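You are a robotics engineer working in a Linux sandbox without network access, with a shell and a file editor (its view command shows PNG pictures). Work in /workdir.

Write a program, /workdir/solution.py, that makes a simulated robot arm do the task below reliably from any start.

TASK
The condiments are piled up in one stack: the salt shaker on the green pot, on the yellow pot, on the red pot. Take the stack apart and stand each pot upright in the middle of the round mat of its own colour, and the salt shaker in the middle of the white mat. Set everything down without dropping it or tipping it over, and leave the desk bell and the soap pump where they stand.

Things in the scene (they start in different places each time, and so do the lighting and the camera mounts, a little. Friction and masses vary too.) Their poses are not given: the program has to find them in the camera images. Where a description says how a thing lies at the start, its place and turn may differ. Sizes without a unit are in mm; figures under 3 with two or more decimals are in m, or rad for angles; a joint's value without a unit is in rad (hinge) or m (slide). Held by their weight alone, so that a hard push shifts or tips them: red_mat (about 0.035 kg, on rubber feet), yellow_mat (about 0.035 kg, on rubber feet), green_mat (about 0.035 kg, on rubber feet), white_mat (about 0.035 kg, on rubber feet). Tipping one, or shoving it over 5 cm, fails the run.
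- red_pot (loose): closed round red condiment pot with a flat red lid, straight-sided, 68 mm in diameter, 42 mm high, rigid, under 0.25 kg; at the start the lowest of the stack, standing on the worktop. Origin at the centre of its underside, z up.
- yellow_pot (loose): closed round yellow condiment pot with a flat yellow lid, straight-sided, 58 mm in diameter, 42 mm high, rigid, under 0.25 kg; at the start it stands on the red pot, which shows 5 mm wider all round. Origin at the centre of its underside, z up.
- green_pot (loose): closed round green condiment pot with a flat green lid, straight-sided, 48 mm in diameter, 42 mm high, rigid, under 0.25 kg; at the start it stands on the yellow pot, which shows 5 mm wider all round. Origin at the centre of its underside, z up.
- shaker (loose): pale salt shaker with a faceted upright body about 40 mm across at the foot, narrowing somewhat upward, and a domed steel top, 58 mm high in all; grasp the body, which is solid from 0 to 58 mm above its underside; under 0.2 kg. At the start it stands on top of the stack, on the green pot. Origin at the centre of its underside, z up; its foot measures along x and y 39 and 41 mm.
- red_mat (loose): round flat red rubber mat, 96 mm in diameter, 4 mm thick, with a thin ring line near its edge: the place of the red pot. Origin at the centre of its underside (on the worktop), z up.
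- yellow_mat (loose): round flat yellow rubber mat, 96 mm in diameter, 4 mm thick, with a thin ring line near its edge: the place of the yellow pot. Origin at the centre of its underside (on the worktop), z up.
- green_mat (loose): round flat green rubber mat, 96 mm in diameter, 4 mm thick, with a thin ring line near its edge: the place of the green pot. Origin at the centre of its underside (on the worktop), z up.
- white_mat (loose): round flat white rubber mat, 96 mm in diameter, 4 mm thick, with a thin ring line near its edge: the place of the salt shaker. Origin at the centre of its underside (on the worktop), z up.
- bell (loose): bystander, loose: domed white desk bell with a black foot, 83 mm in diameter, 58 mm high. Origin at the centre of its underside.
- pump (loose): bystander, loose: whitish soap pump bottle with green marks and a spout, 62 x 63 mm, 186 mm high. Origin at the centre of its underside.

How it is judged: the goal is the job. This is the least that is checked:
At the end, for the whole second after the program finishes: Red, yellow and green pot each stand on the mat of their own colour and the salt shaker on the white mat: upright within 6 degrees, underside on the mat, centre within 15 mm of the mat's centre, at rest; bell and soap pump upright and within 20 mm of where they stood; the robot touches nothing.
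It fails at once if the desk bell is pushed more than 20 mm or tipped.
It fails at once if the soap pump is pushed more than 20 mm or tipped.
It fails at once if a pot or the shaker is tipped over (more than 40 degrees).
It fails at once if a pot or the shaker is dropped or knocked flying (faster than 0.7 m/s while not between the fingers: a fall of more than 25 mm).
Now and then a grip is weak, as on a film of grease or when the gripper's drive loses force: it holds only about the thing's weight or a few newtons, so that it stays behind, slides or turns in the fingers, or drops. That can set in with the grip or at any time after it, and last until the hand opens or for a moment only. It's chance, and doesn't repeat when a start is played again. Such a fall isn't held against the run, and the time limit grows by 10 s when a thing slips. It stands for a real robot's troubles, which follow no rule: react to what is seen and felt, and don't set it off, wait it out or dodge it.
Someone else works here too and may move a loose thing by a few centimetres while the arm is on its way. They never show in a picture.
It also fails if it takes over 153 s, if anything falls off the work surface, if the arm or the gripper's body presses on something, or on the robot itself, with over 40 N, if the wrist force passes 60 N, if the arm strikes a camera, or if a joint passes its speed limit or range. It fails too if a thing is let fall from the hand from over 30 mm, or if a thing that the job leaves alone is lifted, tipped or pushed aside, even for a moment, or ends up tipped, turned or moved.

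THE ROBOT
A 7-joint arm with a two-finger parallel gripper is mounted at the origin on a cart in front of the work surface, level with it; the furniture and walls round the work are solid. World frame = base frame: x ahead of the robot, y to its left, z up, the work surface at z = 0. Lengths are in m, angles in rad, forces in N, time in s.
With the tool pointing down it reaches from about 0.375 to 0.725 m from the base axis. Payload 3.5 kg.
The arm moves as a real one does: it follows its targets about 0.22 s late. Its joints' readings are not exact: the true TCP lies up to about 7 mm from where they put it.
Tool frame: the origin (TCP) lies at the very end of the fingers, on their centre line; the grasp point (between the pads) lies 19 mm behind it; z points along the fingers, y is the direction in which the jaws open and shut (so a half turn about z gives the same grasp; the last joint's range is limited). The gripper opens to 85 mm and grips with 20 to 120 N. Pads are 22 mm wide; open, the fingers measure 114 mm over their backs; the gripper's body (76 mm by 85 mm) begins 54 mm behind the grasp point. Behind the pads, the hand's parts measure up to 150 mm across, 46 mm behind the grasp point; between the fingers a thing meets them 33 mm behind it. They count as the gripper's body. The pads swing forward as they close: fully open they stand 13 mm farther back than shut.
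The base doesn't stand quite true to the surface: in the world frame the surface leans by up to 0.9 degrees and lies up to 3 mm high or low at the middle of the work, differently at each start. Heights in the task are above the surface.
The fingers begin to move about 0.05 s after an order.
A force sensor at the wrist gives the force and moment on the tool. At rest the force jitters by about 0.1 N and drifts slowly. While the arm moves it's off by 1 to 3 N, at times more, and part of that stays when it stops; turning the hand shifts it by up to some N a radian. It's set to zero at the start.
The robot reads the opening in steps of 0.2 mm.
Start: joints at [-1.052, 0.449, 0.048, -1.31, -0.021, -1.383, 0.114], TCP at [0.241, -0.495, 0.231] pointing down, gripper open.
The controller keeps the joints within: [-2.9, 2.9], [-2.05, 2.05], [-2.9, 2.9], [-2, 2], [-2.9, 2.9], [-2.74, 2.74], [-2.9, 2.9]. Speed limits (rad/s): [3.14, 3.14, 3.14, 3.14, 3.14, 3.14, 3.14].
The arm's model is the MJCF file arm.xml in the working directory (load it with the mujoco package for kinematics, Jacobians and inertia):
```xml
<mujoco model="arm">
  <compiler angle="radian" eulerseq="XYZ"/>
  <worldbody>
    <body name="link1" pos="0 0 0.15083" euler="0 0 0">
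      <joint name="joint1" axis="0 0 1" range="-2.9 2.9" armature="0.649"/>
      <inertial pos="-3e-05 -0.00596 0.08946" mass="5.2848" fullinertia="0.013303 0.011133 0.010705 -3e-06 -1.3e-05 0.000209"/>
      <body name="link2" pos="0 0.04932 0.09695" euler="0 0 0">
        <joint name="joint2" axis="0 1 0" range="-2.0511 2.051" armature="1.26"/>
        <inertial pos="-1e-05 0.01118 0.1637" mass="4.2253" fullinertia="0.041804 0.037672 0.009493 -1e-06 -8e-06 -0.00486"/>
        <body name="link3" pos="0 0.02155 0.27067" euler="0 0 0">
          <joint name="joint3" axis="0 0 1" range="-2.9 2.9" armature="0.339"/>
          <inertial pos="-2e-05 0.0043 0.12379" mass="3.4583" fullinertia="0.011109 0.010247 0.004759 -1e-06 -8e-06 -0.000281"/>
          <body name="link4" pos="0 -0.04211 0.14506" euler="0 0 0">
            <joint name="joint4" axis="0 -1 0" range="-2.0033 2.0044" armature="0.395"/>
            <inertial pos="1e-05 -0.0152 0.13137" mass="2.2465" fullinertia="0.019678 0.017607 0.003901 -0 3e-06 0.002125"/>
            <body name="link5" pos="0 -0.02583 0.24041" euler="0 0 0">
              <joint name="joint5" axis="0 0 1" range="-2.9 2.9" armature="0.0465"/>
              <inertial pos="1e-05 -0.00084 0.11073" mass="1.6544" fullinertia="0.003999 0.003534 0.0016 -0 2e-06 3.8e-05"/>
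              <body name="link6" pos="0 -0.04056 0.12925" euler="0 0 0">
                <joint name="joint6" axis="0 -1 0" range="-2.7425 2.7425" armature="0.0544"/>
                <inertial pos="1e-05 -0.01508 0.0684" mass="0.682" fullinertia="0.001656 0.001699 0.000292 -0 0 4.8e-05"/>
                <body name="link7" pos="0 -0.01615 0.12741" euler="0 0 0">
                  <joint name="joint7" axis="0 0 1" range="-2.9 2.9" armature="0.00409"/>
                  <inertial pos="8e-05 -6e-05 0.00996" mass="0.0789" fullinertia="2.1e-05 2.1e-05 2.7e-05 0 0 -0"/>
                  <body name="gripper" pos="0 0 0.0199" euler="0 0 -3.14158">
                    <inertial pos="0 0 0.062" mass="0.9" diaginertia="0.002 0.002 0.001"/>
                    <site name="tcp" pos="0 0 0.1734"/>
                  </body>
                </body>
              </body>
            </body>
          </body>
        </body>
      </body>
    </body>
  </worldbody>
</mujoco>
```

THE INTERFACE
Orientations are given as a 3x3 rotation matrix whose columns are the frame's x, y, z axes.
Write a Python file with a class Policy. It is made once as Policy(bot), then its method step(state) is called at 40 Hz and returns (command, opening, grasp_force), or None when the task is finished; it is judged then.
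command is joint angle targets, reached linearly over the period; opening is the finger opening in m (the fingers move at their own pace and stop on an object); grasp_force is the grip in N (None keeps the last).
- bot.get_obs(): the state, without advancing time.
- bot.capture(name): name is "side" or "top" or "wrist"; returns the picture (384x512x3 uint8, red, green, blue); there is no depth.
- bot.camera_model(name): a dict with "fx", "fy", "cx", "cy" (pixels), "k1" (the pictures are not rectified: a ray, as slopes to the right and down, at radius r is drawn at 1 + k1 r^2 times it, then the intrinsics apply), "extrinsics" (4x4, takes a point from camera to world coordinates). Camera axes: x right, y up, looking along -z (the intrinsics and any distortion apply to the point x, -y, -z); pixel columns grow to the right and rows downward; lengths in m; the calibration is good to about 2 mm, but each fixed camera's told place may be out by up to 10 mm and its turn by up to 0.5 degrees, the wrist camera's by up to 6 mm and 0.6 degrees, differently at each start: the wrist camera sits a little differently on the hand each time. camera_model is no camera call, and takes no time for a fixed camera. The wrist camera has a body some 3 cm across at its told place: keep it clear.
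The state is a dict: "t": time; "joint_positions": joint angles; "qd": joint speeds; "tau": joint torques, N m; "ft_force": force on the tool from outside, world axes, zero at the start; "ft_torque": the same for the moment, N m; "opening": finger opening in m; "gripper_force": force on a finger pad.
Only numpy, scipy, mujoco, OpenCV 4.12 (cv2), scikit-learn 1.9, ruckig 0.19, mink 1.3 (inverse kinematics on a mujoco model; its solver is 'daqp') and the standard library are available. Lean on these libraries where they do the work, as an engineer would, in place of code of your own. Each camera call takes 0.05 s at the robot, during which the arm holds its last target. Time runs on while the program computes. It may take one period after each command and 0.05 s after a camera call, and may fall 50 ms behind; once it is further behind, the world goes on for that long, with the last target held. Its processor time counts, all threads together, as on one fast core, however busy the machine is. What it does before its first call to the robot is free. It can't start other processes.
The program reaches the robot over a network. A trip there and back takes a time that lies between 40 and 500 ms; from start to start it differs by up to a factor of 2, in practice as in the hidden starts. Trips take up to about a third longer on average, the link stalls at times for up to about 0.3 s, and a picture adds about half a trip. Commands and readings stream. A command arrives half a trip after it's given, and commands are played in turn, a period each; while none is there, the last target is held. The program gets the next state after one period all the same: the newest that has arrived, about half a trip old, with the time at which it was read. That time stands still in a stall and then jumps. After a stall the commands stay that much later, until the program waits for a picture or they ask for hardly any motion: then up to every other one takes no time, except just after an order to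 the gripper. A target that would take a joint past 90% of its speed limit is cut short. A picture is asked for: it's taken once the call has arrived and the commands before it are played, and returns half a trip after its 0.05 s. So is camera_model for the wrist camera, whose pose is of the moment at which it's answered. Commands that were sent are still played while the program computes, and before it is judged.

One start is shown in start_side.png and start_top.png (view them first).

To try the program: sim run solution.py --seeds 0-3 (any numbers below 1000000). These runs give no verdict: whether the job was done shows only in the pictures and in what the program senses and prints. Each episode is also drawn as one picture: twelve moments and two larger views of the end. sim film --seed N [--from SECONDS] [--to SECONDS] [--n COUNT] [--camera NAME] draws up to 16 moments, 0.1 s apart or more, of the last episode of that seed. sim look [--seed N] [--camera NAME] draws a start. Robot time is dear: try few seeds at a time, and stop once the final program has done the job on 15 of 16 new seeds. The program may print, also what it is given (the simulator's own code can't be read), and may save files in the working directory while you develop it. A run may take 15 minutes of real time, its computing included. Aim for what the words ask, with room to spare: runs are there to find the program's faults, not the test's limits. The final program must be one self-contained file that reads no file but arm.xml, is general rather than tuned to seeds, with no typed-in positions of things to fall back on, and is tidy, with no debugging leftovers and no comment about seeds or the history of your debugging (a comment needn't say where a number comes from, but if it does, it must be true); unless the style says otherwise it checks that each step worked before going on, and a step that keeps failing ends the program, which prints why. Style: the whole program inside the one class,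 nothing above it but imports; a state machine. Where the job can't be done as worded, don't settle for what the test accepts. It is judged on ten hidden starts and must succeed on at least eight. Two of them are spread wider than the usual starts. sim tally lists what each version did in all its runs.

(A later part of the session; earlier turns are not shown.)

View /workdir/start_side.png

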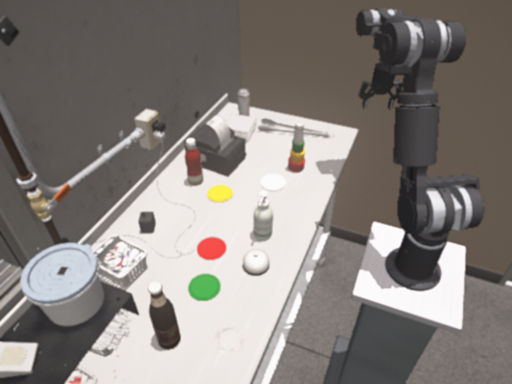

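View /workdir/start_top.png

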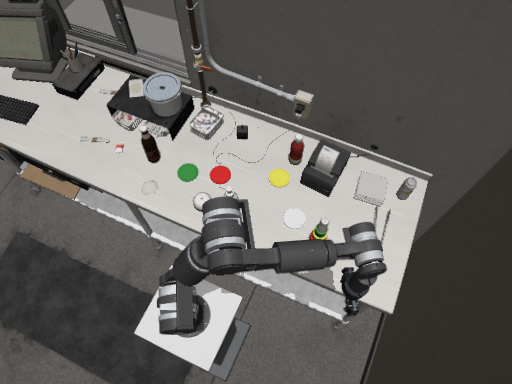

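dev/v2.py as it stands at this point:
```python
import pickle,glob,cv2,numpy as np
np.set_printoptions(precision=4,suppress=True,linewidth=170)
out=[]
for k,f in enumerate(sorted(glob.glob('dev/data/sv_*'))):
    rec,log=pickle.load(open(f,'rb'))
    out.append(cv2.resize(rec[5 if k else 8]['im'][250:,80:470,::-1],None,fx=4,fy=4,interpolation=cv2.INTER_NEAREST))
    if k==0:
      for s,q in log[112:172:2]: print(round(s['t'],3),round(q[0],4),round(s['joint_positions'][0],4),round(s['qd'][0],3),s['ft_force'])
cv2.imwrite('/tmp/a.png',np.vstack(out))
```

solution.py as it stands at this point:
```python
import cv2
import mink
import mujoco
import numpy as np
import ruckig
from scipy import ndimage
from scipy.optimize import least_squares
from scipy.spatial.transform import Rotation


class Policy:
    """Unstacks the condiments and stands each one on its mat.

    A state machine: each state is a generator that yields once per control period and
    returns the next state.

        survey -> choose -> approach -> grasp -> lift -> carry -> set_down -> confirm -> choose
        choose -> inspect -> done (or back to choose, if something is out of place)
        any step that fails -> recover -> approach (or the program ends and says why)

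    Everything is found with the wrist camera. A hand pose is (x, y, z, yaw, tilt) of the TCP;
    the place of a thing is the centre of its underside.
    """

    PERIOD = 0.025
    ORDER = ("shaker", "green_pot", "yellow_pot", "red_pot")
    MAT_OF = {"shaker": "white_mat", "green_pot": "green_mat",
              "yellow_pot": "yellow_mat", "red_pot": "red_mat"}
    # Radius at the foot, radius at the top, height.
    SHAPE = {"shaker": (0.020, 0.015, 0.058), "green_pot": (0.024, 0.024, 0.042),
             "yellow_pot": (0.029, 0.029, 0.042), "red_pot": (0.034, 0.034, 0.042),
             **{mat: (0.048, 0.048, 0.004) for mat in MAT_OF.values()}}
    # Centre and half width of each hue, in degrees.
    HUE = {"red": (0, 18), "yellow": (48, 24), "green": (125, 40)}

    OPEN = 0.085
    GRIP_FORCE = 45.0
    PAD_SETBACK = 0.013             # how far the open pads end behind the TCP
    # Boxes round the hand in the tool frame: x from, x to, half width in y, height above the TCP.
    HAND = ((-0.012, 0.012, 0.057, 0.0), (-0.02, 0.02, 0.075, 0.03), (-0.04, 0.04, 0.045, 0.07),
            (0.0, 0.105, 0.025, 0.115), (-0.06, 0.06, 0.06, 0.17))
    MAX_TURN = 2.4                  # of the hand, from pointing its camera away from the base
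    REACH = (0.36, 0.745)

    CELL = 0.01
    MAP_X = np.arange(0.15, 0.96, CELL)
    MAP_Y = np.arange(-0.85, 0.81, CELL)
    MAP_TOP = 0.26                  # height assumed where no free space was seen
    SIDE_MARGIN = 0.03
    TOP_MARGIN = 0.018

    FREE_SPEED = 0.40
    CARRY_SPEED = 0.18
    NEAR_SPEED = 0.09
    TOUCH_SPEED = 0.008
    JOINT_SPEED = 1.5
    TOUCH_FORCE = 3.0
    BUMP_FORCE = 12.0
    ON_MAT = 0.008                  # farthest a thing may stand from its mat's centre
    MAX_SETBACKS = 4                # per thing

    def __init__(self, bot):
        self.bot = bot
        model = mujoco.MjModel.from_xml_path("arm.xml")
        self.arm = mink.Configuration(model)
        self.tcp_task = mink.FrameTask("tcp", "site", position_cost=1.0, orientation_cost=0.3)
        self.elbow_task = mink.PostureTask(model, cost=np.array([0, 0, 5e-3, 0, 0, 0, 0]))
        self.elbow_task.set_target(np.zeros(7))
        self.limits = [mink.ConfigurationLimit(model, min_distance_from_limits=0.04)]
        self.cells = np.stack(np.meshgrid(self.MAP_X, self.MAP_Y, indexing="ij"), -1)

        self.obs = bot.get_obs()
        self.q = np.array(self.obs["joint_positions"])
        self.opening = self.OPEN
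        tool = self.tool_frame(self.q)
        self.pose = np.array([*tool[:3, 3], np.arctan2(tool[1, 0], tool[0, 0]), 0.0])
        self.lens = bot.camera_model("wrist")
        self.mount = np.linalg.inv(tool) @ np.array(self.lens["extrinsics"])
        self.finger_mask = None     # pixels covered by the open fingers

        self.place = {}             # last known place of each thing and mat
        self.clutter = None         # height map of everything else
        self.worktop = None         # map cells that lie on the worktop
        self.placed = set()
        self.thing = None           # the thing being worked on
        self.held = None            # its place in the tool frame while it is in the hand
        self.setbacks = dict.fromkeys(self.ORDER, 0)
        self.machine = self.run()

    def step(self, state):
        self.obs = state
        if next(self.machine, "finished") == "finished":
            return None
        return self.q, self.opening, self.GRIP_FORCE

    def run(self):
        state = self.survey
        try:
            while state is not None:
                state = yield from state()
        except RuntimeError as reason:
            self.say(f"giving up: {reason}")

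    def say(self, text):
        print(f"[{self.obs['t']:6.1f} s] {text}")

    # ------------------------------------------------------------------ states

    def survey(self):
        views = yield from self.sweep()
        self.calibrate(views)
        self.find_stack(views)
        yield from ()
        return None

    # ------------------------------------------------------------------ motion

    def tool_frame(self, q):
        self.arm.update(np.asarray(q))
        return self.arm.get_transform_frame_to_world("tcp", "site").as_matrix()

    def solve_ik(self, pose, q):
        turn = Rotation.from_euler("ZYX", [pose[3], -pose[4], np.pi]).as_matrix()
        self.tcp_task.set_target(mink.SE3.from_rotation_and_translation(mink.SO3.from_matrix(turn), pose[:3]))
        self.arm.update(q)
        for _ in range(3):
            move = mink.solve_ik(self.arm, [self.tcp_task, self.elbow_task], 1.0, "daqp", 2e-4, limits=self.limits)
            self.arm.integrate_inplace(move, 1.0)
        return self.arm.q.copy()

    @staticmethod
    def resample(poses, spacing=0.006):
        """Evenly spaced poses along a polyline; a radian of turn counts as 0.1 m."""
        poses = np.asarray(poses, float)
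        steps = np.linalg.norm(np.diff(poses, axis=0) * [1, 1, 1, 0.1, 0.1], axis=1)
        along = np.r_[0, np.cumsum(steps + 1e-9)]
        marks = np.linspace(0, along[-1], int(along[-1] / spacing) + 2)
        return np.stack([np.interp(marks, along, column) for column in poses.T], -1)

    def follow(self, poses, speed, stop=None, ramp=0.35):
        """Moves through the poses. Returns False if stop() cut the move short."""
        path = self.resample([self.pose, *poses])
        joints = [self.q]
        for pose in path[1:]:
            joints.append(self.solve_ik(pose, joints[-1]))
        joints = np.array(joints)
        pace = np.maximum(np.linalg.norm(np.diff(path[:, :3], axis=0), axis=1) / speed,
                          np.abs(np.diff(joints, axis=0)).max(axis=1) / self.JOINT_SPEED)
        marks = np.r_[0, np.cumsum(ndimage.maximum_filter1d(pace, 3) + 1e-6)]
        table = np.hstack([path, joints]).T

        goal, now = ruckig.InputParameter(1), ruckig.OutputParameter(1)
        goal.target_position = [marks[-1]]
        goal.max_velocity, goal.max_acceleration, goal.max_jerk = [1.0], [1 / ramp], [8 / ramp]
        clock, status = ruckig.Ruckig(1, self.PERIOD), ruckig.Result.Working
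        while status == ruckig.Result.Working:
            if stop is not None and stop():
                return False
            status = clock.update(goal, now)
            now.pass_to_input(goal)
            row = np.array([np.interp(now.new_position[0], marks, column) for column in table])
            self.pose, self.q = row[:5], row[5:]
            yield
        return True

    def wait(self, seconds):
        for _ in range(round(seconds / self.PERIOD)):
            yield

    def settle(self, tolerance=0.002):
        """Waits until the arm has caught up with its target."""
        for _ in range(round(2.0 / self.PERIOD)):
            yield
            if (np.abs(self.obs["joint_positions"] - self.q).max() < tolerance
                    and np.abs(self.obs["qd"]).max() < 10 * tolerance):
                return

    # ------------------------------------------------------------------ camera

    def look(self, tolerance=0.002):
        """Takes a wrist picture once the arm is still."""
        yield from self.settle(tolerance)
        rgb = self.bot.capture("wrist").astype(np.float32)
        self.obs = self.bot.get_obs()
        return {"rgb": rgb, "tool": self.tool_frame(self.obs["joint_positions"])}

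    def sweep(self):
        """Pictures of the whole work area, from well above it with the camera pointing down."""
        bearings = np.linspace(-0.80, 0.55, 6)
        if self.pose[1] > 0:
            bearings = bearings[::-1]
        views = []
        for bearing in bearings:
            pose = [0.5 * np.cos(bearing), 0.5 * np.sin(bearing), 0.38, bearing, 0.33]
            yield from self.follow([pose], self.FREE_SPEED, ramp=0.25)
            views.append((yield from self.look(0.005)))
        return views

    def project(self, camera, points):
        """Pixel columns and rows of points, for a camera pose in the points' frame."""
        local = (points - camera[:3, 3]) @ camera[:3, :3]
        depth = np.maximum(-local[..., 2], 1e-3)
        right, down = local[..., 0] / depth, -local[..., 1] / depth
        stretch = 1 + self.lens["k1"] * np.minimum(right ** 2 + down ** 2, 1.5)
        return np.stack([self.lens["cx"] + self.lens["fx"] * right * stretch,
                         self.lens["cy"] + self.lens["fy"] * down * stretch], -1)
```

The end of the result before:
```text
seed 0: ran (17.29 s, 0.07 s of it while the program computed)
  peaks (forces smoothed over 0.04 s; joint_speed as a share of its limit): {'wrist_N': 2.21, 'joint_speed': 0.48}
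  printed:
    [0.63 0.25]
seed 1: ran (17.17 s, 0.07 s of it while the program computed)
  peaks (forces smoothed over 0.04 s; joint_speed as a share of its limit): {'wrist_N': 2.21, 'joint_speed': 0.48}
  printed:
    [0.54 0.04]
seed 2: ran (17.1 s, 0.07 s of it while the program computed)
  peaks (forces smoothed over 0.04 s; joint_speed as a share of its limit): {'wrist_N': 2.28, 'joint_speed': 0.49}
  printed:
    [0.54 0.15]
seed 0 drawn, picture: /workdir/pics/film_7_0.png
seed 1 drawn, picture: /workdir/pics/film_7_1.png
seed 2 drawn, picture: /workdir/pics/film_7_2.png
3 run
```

```bash
cd /workdir; python -c "
import pickle,glob,cv2,numpy as np
rows=[];cr=[]
for f in sorted(glob.glob('dev/data/p2_*')):
    l,m,v,c=pickle.load(open(f,'rb')); rows.append(np.hstack([x['rgb'][...,::-1] for x in c]))
    cr.append(np.hstack([cv2.resize(x['rgb'][130:350,180:380,::-1],None,fx=3,fy=3,interpolation=cv2.INTER_CUBIC) for x in c[1:]]))
cv2.imwrite('/tmp/a.png',np.vstack(rows)); cv2.imwrite('/tmp/b.png',np.vstack(cr[:2]))
"
```

View /tmp/a.png

View /tmp/b.png

```text
[ WARN:0@0.143] global loadsave.cpp:1063 imwrite_ Unsupported depth image for selected encoder is fallbacked to CV_8U.
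```

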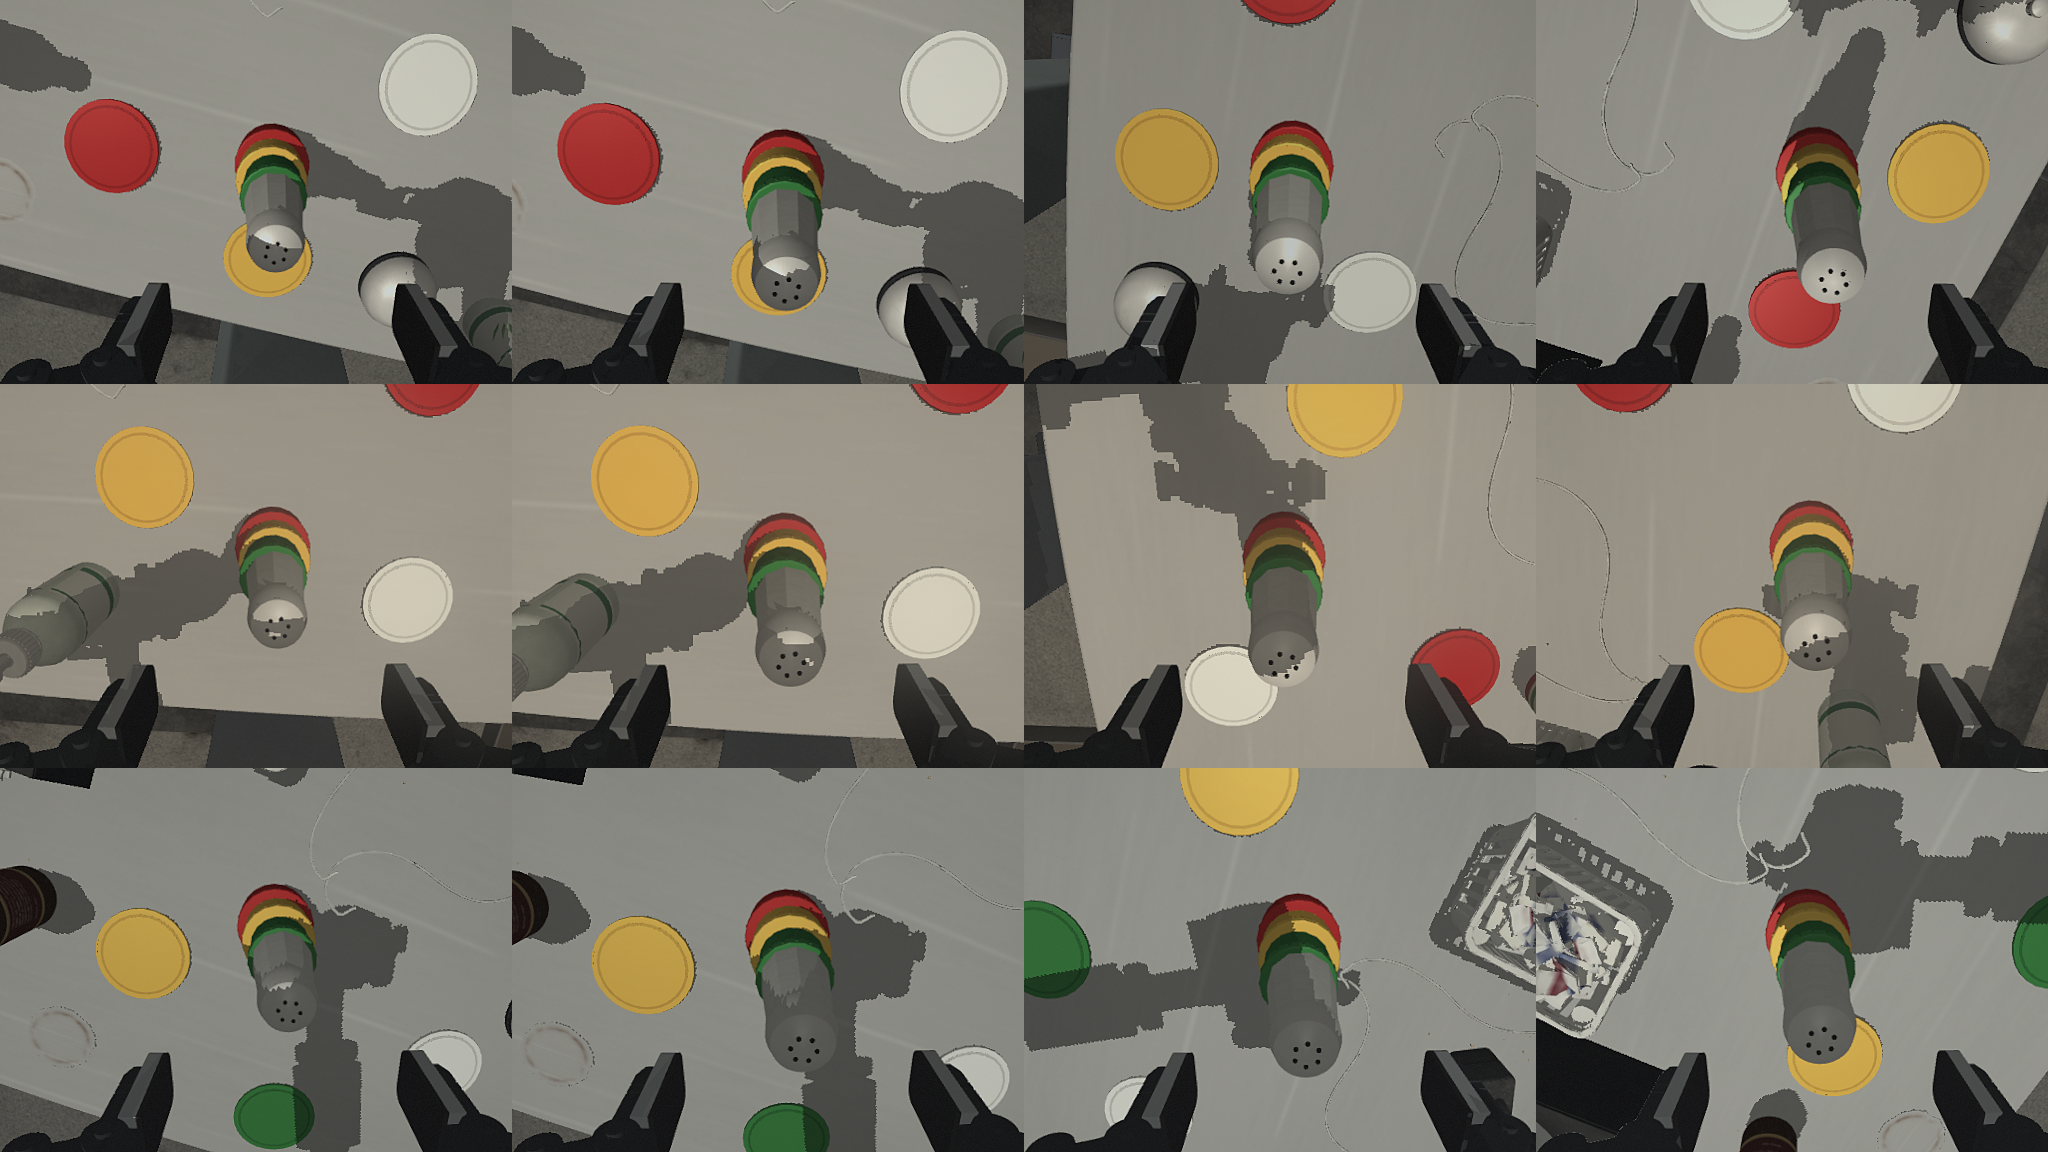

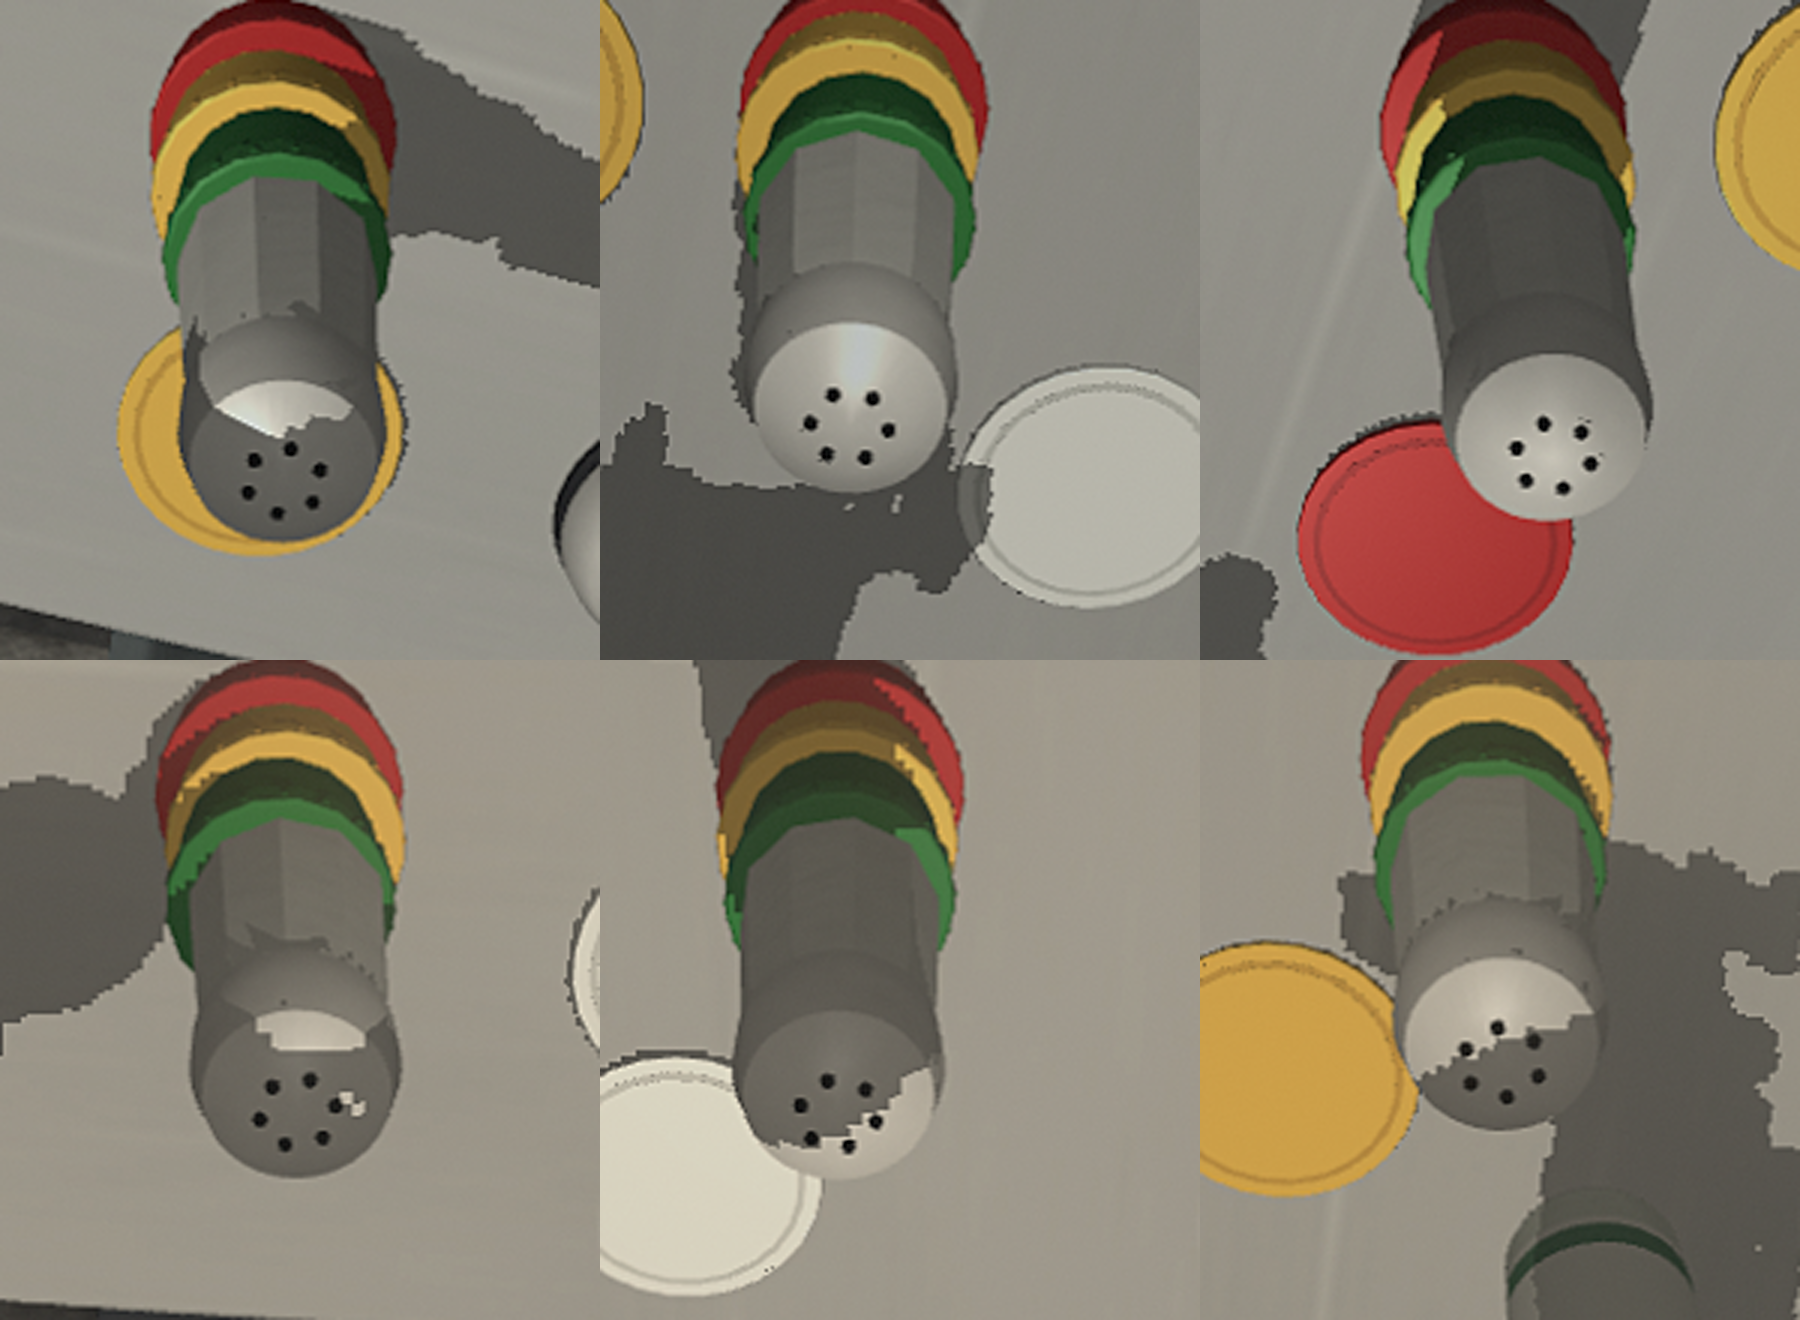

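```bash
cd /workdir; python - <<'E'
s=open('solution.py').read()
s=s.replace('''        self.finger_mask = None     # pixels covered by the open fingers
''','')
s=s.replace('''    HUE = {"red": (0, 18), "yellow": (48, 24), "green": (125, 40)}
''','''    HUE = {"red": (0, 18), "yellow": (48, 26), "green": (125, 45)}
    HOLE_RING = 0.006               # radius of the ring of six holes in the shaker's top
''')
s=s.replace('''        return {"rgb": rgb, "tool": self.tool_frame(self.obs["joint_positions"])}
''','''        return self.make_view(rgb, self.tool_frame(self.obs["joint_positions"]), self.obs["opening"])

    def make_view(self, rgb, tool, opening):
        """A picture with its tool frame, its log brightness and the pixels clear of the fingers."""
        clear = np.ones(rgb.shape[:2], np.uint8)
        for side in (-1, 1):
            corners = [(x, side * (opening / 2 + y), z) for x in (-0.014, 0.014)
                       for y, z in ((-0.001, -0.005), (0.012, -0.005), (-0.001, -0.08), (0.05, -0.06))]
            self.blot(clear, self.mount, np.array(corners))
        return {"rgb": rgb, "tool": tool, "clear": clear, "light": np.log(rgb.mean(axis=2) + 8),
                "hsv": cv2.cvtColor(rgb, cv2.COLOR_RGB2HSV)}

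    def blot(self, mask, camera, points):
        """Zeroes the mask over the convex hull of the points."""
        cv2.fillConvexPoly(mask, cv2.convexHull(self.project(camera, points).round().astype(np.int32)), 0)
''')
s+='''
    def rays(self, camera, pixels):
        """Directions of the rays through the pixels."""
        lens = self.lens
        matrix = np.array([[lens["fx"], 0, lens["cx"]], [0, lens["fy"], lens["cy"]], [0, 0, 1]])
        slopes = cv2.undistortPoints(pixels[:, None].astype(float), matrix, np.array([lens["k1"], 0, 0, 0]))[:, 0]
        return np.c_[slopes[:, 0], -slopes[:, 1], -np.ones(len(slopes))] @ camera[:3, :3].T

    @staticmethod
    def sample(image, pixels):
        """Bilinear values at a 2D array of pixels; zero outside the picture."""
        return cv2.remap(image, pixels.astype(np.float32), None, cv2.INTER_LINEAR)

    # ------------------------------------------------------------------ perception

    def likeness(self, view, name):
        """How well each pixel has the colour of the named thing, from 0 to 1, in sun or shade."""
        hue, saturation = view["hsv"][..., 0], view["hsv"][..., 1]
        vivid = np.clip((saturation - 0.2) / 0.12, 0, 1)
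        colour = name.split("_")[0]
        if colour not in self.HUE:
            return 1 - vivid
        centre, width = self.HUE[colour]
        return vivid * np.clip((width - np.abs((hue - centre + 180) % 360 - 180)) / 6 + 0.5, 0, 1)

    def outline(self, name, places, eye, count):
        """Points on the edges seen from the eye, and their outward normals, for each place."""
        if name == "pads":
            half, z = self.OPEN / 2, -self.PAD_SETBACK
            edges = [(x, side * half, z, 0, -side, 0) for side in (-1, 1) for x in np.linspace(-0.007, 0.007, 8)]
            edges += [(0.011, side * (half + y), z, 1, 0, 0) for side in (-1, 1) for y in np.linspace(0.002, 0.006, 5)]
            edges = np.array(edges)
            return places[:, None] + edges[:, :3], edges[None, :, 3:]
        radius, _, height = self.SHAPE[name]
        to_eye = eye[:2] - places[:, :2]
        angles = np.linspace(0, 2 * np.pi, count, endpoint=False)[None] + np.zeros((len(places), 1))
        heights = np.full(count, height)
        if name.endswith("pot"):
            facing = np.arctan2(to_eye[:, 1], to_eye[:, 0])[:, None]
            spread = np.arccos(np.minimum(radius / np.linalg.norm(to_eye, axis=1), 1))[:, None]
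            foot, wall = np.linspace(-1, 1, count // 2), np.linspace(0.15, 0.85, count // 12) * height
            angles = np.hstack([angles, facing + spread * np.r_[foot, np.repeat([-1, 1], len(wall))]])
            heights = np.r_[heights, 0 * foot, wall, wall]
        normals = np.stack([np.cos(angles), np.sin(angles), 0 * angles], -1)
        return places[:, None] + radius * normals + heights[:, None] * [0, 0, 1], normals

    def edge_strength(self, name, like_in, like_out, light_in, light_out):
        """How much a pair of samples looks like the inside and the outside of the thing's edge."""
        if name == "pads":
            return (light_out - light_in) / 2
        if name == "white_mat":
            return like_in * (light_in - light_out) / 0.08
        if name.endswith("mat"):
            return like_in - like_out
        return like_in * (like_in - like_out + np.abs(light_in - light_out) / 0.4)

    def match(self, views, name, places, slack):
        """For each place, the share of the thing's visible outline that lies within slack of an edge."""
        total, seen = np.zeros(len(places)), np.full(len(places), 4.0)
        for view in views:
            camera, like = view["tool"] @ self.mount, self.likeness(view, name)
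            near = np.flatnonzero(np.abs(self.project(camera, places) - [256, 192]).max(axis=1) < 400)
            if len(near) == 0:
                continue
            points, normals = self.outline(name, places[near], camera[:3, 3], 24)
            inner, outer = (self.project(camera, points + s * slack * normals) for s in (-1, 1))
            visible = self.sample(view["clear"], inner) * self.sample(view["clear"], outer)
            strength = self.edge_strength(name, self.sample(like, inner), self.sample(like, outer),
                                          self.sample(view["light"], inner), self.sample(view["light"], outer))
            total[near] += (visible * np.clip(strength, -1, 1)).sum(axis=1)
            seen[near] += visible.sum(axis=1)
        return total / seen

    def refine(self, views, name, guess, slack, height_doubt):
        """Fits the outline to the edges in the pictures, starting from a guess good to about slack."""
        place = guess
        likes = [self.likeness(view, name) for view in views]
        for window in (slack, 0.6 * slack, 0.4 * slack):
            edges = []
            for view, like in zip(views, likes):
                camera = view["tool"] @ self.mount
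                points, normals = self.outline(name, place[None], camera[:3, 3], 72)
                pixels = self.project(camera, points[0])
                across = self.project(camera, points[0] + window * normals[0]) - pixels
                unit = across / (np.linalg.norm(across, axis=1, keepdims=True) + 1e-9)
                line = pixels[:, None] + np.linspace(-1, 1, 41)[:, None] * across[:, None]
                inner, outer = line - unit[:, None], line + unit[:, None]
                strength = self.edge_strength(name, self.sample(like, inner), self.sample(like, outer),
                                              self.sample(view["light"], inner), self.sample(view["light"], outer))
                peak, rows = strength.max(axis=1), np.arange(len(pixels))
                best = line[rows, strength.argmax(axis=1)]
                weight = (np.maximum(strength - 0.6 * peak[:, None], 0)
                          * (np.linalg.norm(line - best[:, None], axis=2) < 2) + 1e-9)
                found = (weight[..., None] * line).sum(axis=1) / weight.sum(axis=1, keepdims=True)
                good = (peak > 0.25) & self.sample(view["clear"], line).all(axis=1)
                edges.append((camera, points[0][good] - place, unit[good], found[good]))

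            def misfit(trial):
                errors = [((self.project(camera, trial + points) - found) * unit).sum(axis=1)
                          for camera, points, unit, found in edges]
                return np.concatenate([*errors, (trial - guess) / [0.02, 0.02, height_doubt]])

            place = least_squares(misfit, place, loss="cauchy", f_scale=0.8, x_scale=1e-3).x
        return place

    @staticmethod
    def grid(*axes):
        return np.stack(np.meshgrid(*axes, indexing="ij"), -1).reshape(-1, len(axes))

    def calibrate(self, views):
        """Corrects the camera's place on the hand from where it sees the open pads."""
        view = self.make_view(np.max([view["rgb"] for view in views], axis=0), np.eye(4), self.OPEN)
        view["clear"][:] = 1
        shifts = self.grid(*[np.arange(-0.009, 0.0091, 0.001)] * 3)
        scores = self.match([view], "pads", shifts, 0.0008)
        if scores.max() < 0.2:
            raise RuntimeError("cannot see the finger pads in the wrist pictures")
        self.mount[:3, 3] -= self.refine([view], "pads", shifts[scores.argmax()], 0.002, 0.02)

    def find_scene(self, views):
        """Finds the mats and the stack anywhere within reach. Returns the names of what is missing."""
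        places = self.grid(np.arange(0.3, 0.8, 0.006), np.arange(-0.7, 0.7, 0.006), [0.0])
        distance = np.linalg.norm(places, axis=1)
        places = places[(distance > self.REACH[0]) & (distance < self.REACH[1] + 0.02)]
        missing = []
        for mat in self.MAT_OF.values():
            scores = self.match(views, mat, places, 0.005)
            self.place[mat] = self.refine(views, mat, places[scores.argmax()], 0.008, 0.005)
            if scores.max() < 0.4:
                missing.append(mat)
        level, scores = np.zeros(3), np.ones(len(places))
        for pot in self.ORDER[:0:-1]:
            scores *= np.maximum(self.match(views, pot, places + level, 0.004), 0)
            keep = np.argsort(-scores)[:600]
            places, scores = places[keep], scores[keep]
            level[2] += self.SHAPE[pot][2]
        if scores[0] < 0.25 ** 3:
            missing.append("stack")
        level = np.array([*places[0, :2], self.surface_height(places[0])])
        for thing in self.ORDER[::-1]:
            self.place[thing] = level
            level = level + [0, 0, self.SHAPE[thing][2]]
        return missing

    def surface_height(self, near):
        """Height of the worktop near a point, from the mats, the nearer ones counting more."""
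        mats = np.array([self.place[mat] for mat in self.MAT_OF.values()])
        return np.average(mats[:, 2], weights=1 / (0.01 + ((mats - near)[:, :2] ** 2).sum(axis=1)))

    def locate(self, view, name, guesses, spread):
        """The place of a thing within spread of one of the guesses, or None if it is not seen."""
        if name == "shaker":
            return self.locate_shaker(view, guesses, spread)
        steps = np.arange(-spread, spread + 1e-6, 0.003)
        places = np.vstack([guess + self.grid(steps, steps, [0.0]) for guess in guesses])
        scores = self.match([view], name, places, 0.003)
        place = self.refine([view], name, places[scores.argmax()], 0.005, 0.002)
        self.last_score = self.match([view], name, place[None], 0.0015)[0]
        return place if self.last_score > 0.35 else None

    def locate_shaker(self, view, guesses, spread):
        """Finds the upright shaker by the ring of dark holes in its top."""
        camera = view["tool"] @ self.mount
        dark = cv2.morphologyEx(view["light"], cv2.MORPH_BLACKHAT, cv2.getStructuringElement(cv2.MORPH_ELLIPSE, (11, 11)))
        _, _, stats, centres = cv2.connectedComponentsWithStats((dark > 0.55).astype(np.uint8))
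        width, tall, area = stats[:, 2:].T
        dots = centres[(area >= 3) & (np.maximum(width, tall) <= 11) & (area > 0.5 * np.maximum(width, tall) ** 2)]
        if len(dots) < 5:
            return None
        rays, top = self.rays(camera, dots), self.SHAPE["shaker"][2] - 0.001
        best, least = None, 0.1
        for guess in guesses:
            drop = guess[2] + top - camera[2, 3]
            spots = camera[:2, 3] + rays[:, :2] * drop / rays[:, 2:]
            for spot in spots[np.abs(spots - guess[:2]).max(axis=1) < spread + 0.01]:
                ring = spots[np.linalg.norm(spots - spot, axis=1) < 2.5 * self.HOLE_RING]
                if not 5 <= len(ring) <= 6:
                    continue
                centre = np.linalg.lstsq(np.c_[2 * ring, np.ones(len(ring))], (ring ** 2).sum(axis=1), rcond=None)[0][:2]
                radii = np.linalg.norm(ring - centre, axis=1) / self.HOLE_RING
                error = radii.std() + abs(radii.mean() - 1) / 2
                if error < least:
                    best, least = np.array([*centre, guess[2]]), error
                    self.last_score = radii
        return best

    def map_clutter(self, views):
        """Carves a height map: space is free wherever a camera saw bare worktop or a mat through it."""
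        levels = np.arange(0.0, self.MAP_TOP, self.CELL)
        columns = self.grid(self.MAP_X, self.MAP_Y)
        voxels = np.concatenate([np.repeat(columns[:, None], len(levels), axis=1),
                                 np.broadcast_to(levels[:, None], (len(columns), len(levels), 1))], axis=2)
        free = np.zeros(voxels.shape[:2], bool)
        for view in views:
            free |= self.sample(self.bare_pixels(view), self.project(view["tool"] @ self.mount, voxels)) > 0
        heights = np.where(free.any(axis=1), levels[free.argmax(axis=1)], self.MAP_TOP).reshape(self.cells.shape[:2])

        worktop = np.zeros(heights.shape, np.uint8)
        cv2.fillConvexPoly(worktop, cv2.convexHull(np.argwhere(heights == 0)[:, ::-1].astype(np.int32)), 1)
        before_edge = (np.cumsum(worktop, axis=0) == 0) & worktop.any(axis=0)
        heights[before_edge] = 0
        for place in self.place.values():
            heights[np.linalg.norm(self.cells - place[:2], axis=2) < 0.06] = 0
        self.clutter = heights
        self.edge_gap = ndimage.distance_transform_edt(worktop) * self.CELL

    def bare_pixels(self, view):
        """Mask of the large, even, well-lit regions: bare worktop and mats."""
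        light = cv2.GaussianBlur(view["light"], (0, 0), 1.0)
        even = cv2.morphologyEx(light, cv2.MORPH_GRADIENT, np.ones((3, 3))) < 0.03
        lit = light > np.percentile(light[even], 75) - 0.25
        mats = np.max([self.likeness(view, colour) for colour in self.HUE], axis=0) > 0.5
        mask = cv2.morphologyEx((even & (lit | mats)).astype(np.uint8) & view["clear"], cv2.MORPH_OPEN, np.ones((5, 5)))
        _, labels, stats, _ = cv2.connectedComponentsWithStats(mask, connectivity=4)
        return cv2.erode(mask * (stats[labels, cv2.CC_STAT_AREA] > 1500), np.ones((3, 3)))
'''
open('solution.py','w').write(s)
E
cat > dev/off.py <<'E'
import sys,pickle,glob,cv2,numpy as np,time
sys.path.insert(0,'/workdir')
from solution import Policy
np.set_printoptions(precision=4,suppress=True,linewidth=170)
class Bot:
    def get_obs(s): return dict(joint_positions=np.zeros(7),t=0)
    def camera_model(s,n): return dict(extrinsics=np.eye(4))
def new(l,m):
    P=Policy(Bot()); P.lens=l; P.mount=m.copy(); return P
def sets():
    for f in sorted(glob.glob('dev/data/p2_*')):
        l,m,v,c=pickle.load(open(f,'rb')); P=new(l,m)
        yield P,[P.make_view(x['rgb'],x['tool'],.085) for x in v],[P.make_view(x['rgb'],x['tool'],.085) for x in c]
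    for f in sorted(glob.glob('dev/data/sv_*')):
        rec,_=pickle.load(open(f,'rb')); P=new(rec[2]['M'],np.eye(4)); P.mount=np.linalg.inv(P.tool_frame(rec[2]['q']))@rec[2]['M']['extrinsics']
        yield P,[P.make_view(x['im'].astype('f'),P.tool_frame(x['q']),.085) for x in rec[4:9]],[]
def hmap(P):
    h=cv2.applyColorMap((P.clutter/.26*255).astype('u1'),cv2.COLORMAP_JET)[::-1,::-1]
    h=cv2.resize(h,None,fx=5,fy=5,interpolation=cv2.INTER_NEAREST)
    for n,p in P.place.items(): cv2.circle(h,px(P,p),int(P.SHAPE[n][0]*500),(255,255,255))
    return h
def px(P,p): return (int((P.MAP_Y[-1]-p[1])*500+2),int((P.MAP_X[-1]-p[0])*500+2))
if __name__=='__main__':
  rows=[]
  for P,v,c in sets():
    m0=P.mount.copy(); t=time.time(); P.calibrate(v); print('mount',(P.mount-m0)[:3,3],time.time()-t)
    t=time.time(); print(P.find_scene(v),time.time()-t)
    for n,p in P.place.items(): print('  ',n,p, P.match(v,n,p[None],.005) if n!='shaker' else '')
    t=time.time(); P.map_clutter(v); print(time.time()-t)
    for x in c:
        for n in ('green_pot','shaker'):
            t=time.time(); print(n,P.locate(x,n,[P.place[n]],.06),P.last_score,round(time.time()-t,3))
    b=[cv2.resize((x['rgb'][...,::-1]*(1-P.bare_pixels(x)[...,None]*np.array([.5,0,.5]))).astype('u1'),(540,405)) for x in v[2:4]]
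    rows.append(np.hstack([hmap(P)]+b))
  cv2.imwrite('/tmp/a.png',np.vstack(rows))
E
python dev/off.py
```

View /tmp/a.png

```text
mount [ 0.0059 -0.0013 -0.0014] 0.05812263488769531
[] 1.6045925617218018
   white_mat [ 0.6425  0.0237 -0.0047] [0.903]
   green_mat [ 0.4324 -0.4587 -0.0092] [0.9385]
   yellow_mat [ 0.425   0.1229 -0.0036] [0.9344]
   red_mat [ 0.503   0.3075 -0.0034] [0.9474]
   red_pot [ 0.534   0.152  -0.0039] [0.4834]
   yellow_pot [0.534  0.152  0.0381] [0.6223]
   green_pot [0.534  0.152  0.0801] [0.4822]
   shaker [0.534  0.152  0.1221] 
0.16180825233459473
green_pot [0.5308 0.1499 0.0751] 0.6376428604125977 0.028
shaker [0.5202 0.1467 0.1221] [1.0568 1.044  1.0675 1.0653 1.0417 1.0592] 0.01
green_pot [0.5308 0.1495 0.0754] 0.6376218362288042 0.027
shaker [0.5171 0.1455 0.1221] [1.0758 1.0834 1.0856 1.0827 1.0805 1.0787] 0.003
green_pot [0.5341 0.1488 0.0766] 0.6114043322476473 0.029
shaker [0.5348 0.1364 0.1221] [1.091  1.1    1.0995 1.0892 1.0898 1.1013] 0.003
green_pot [0.5312 0.1529 0.0758] 0.605932582508434 0.024
shaker [0.5244 0.1639 0.1221] [1.0993 1.0843 1.0727 1.0861 1.097  1.0863] 0.003
mount [ 0.0036  0.0036 -0.    ] 0.03401684761047363
[] 1.6696968078613281
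   white_mat [ 0.4765 -0.1133 -0.006 ] [0.9251]
   green_mat [ 0.4397 -0.2942 -0.0027] [0.9065]
   yellow_mat [ 0.5867  0.1624 -0.0037] [0.8918]
   red_mat [ 0.7084 -0.0973 -0.0059] [0.8775]
   red_pot [ 0.534   0.032  -0.0048] [0.4789]
   yellow_pot [0.534  0.032  0.0372] [0.571]
   green_pot [0.534  0.032  0.0792] [0.3514]
   shaker [0.534  0.032  0.1212] 
0.12880611419677734
green_pot [0.5311 0.0356 0.0724] 0.5125224807045676 0.027
shaker [0.524  0.0335 0.1212] [1.0485 1.076  1.0611 1.05   1.0648] 0.004
green_pot [0.5311 0.0359 0.073 ] 0.525627309625799 0.028
shaker [0.5208 0.0334 0.1212] [1.0971 1.0959 1.0806 1.0829 1.0982 1.095 ] 0.004
green_pot [0.5344 0.0332 0.0762] 0.5607570301402699 0.03
shaker [0.5353 0.0203 0.1212] [1.1101 1.1061 1.082  1.0847 1.1089 1.1067] 0.004
green_pot [0.5345 0.0383 0.0772] 0.5837916894392534 0.029
shaker [0.5326 0.049  0.1212] [1.098  1.0883 1.0977 1.1045 1.0954 1.091 ] 0.004
mount [ 0.0047 -0.0024  0.0011] 0.03135991096496582
[] 1.5126683712005615
   white_mat [ 0.5399  0.0095 -0.0009] [0.9661]
   green_mat [ 0.4095  0.1615 -0.0008] [0.9322]
   yellow_mat [0.5477 0.3621 0.0036] [0.9377]
   red_mat [ 0.6264 -0.2635 -0.0035] [0.9587]
   red_pot [0.63   0.254  0.0013] [0.5501]
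   yellow_pot [0.63   0.254  0.0433] [0.5507]
   green_pot [0.63   0.254  0.0853] [0.4729]
   shaker [0.63   0.254  0.1273] 
0.13197636604309082
green_pot [0.628  0.2451 0.0789] 0.6498682282187722 0.027
shaker [0.6216 0.2409 0.1273] [1.0448 1.0694 1.0691 1.0537 1.054  1.0603] 0.003
green_pot [0.6277 0.2453 0.0795] 0.6125559373335405 0.025
shaker [0.6188 0.2398 0.1273] [1.0761 1.0995 1.0914 1.0837 1.092  1.084 ] 0.003
green_pot [0.6303 0.2435 0.0809] 0.538637247952548 0.027
shaker [0.6364 0.2334 0.1273] [1.0765 1.0898 1.0853 1.0845 1.0889 1.0774] 0.003
green_pot [0.6296 0.2482 0.0799] 0.5379424095153809 0.027
shaker [0.6238 0.2577 0.1273] [1.08   1.0723 1.0802 1.086  1.0781 1.074 ] 0.004
mount [ 0.001  -0.0006  0.0016] 0.0356287956237793
[] 1.3086872100830078
   white_mat [ 0.428   0.1217 -0.0055] [0.7822]
   green_mat [ 0.5112 -0.1663 -0.0084] [0.9252]
   yellow_mat [ 0.483  -0.4109 -0.0074] [0.9231]
   red_mat [ 0.4954  0.287  -0.0041] [0.9474]
   red_pot [ 0.444  -0.01   -0.0064] [0.7246]
   yellow_pot [ 0.444  -0.01    0.0356] [0.759]
   green_pot [ 0.444  -0.01    0.0776] [0.6466]
   shaker [ 0.444  -0.01    0.1196] 
0.10753989219665527
mount [ 0.0007 -0.0006 -0.0057] 0.03653240203857422
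[] 1.247124195098877
   white_mat [ 0.5545  0.2479 -0.0041] [0.9079]
   green_mat [ 0.6131  0.3809 -0.005 ] [0.9136]
   yellow_mat [0.4602 0.1219 0.0023] [0.8351]
   red_mat [ 0.4754 -0.0992  0.0043] [0.8166]
   red_pot [0.636  0.02   0.0006] [0.4794]
   yellow_pot [0.636  0.02   0.0426] [0.547]
   green_pot [0.636  0.02   0.0846] [0.4114]
   shaker [0.636  0.02   0.1266] 
0.11238932609558105
```

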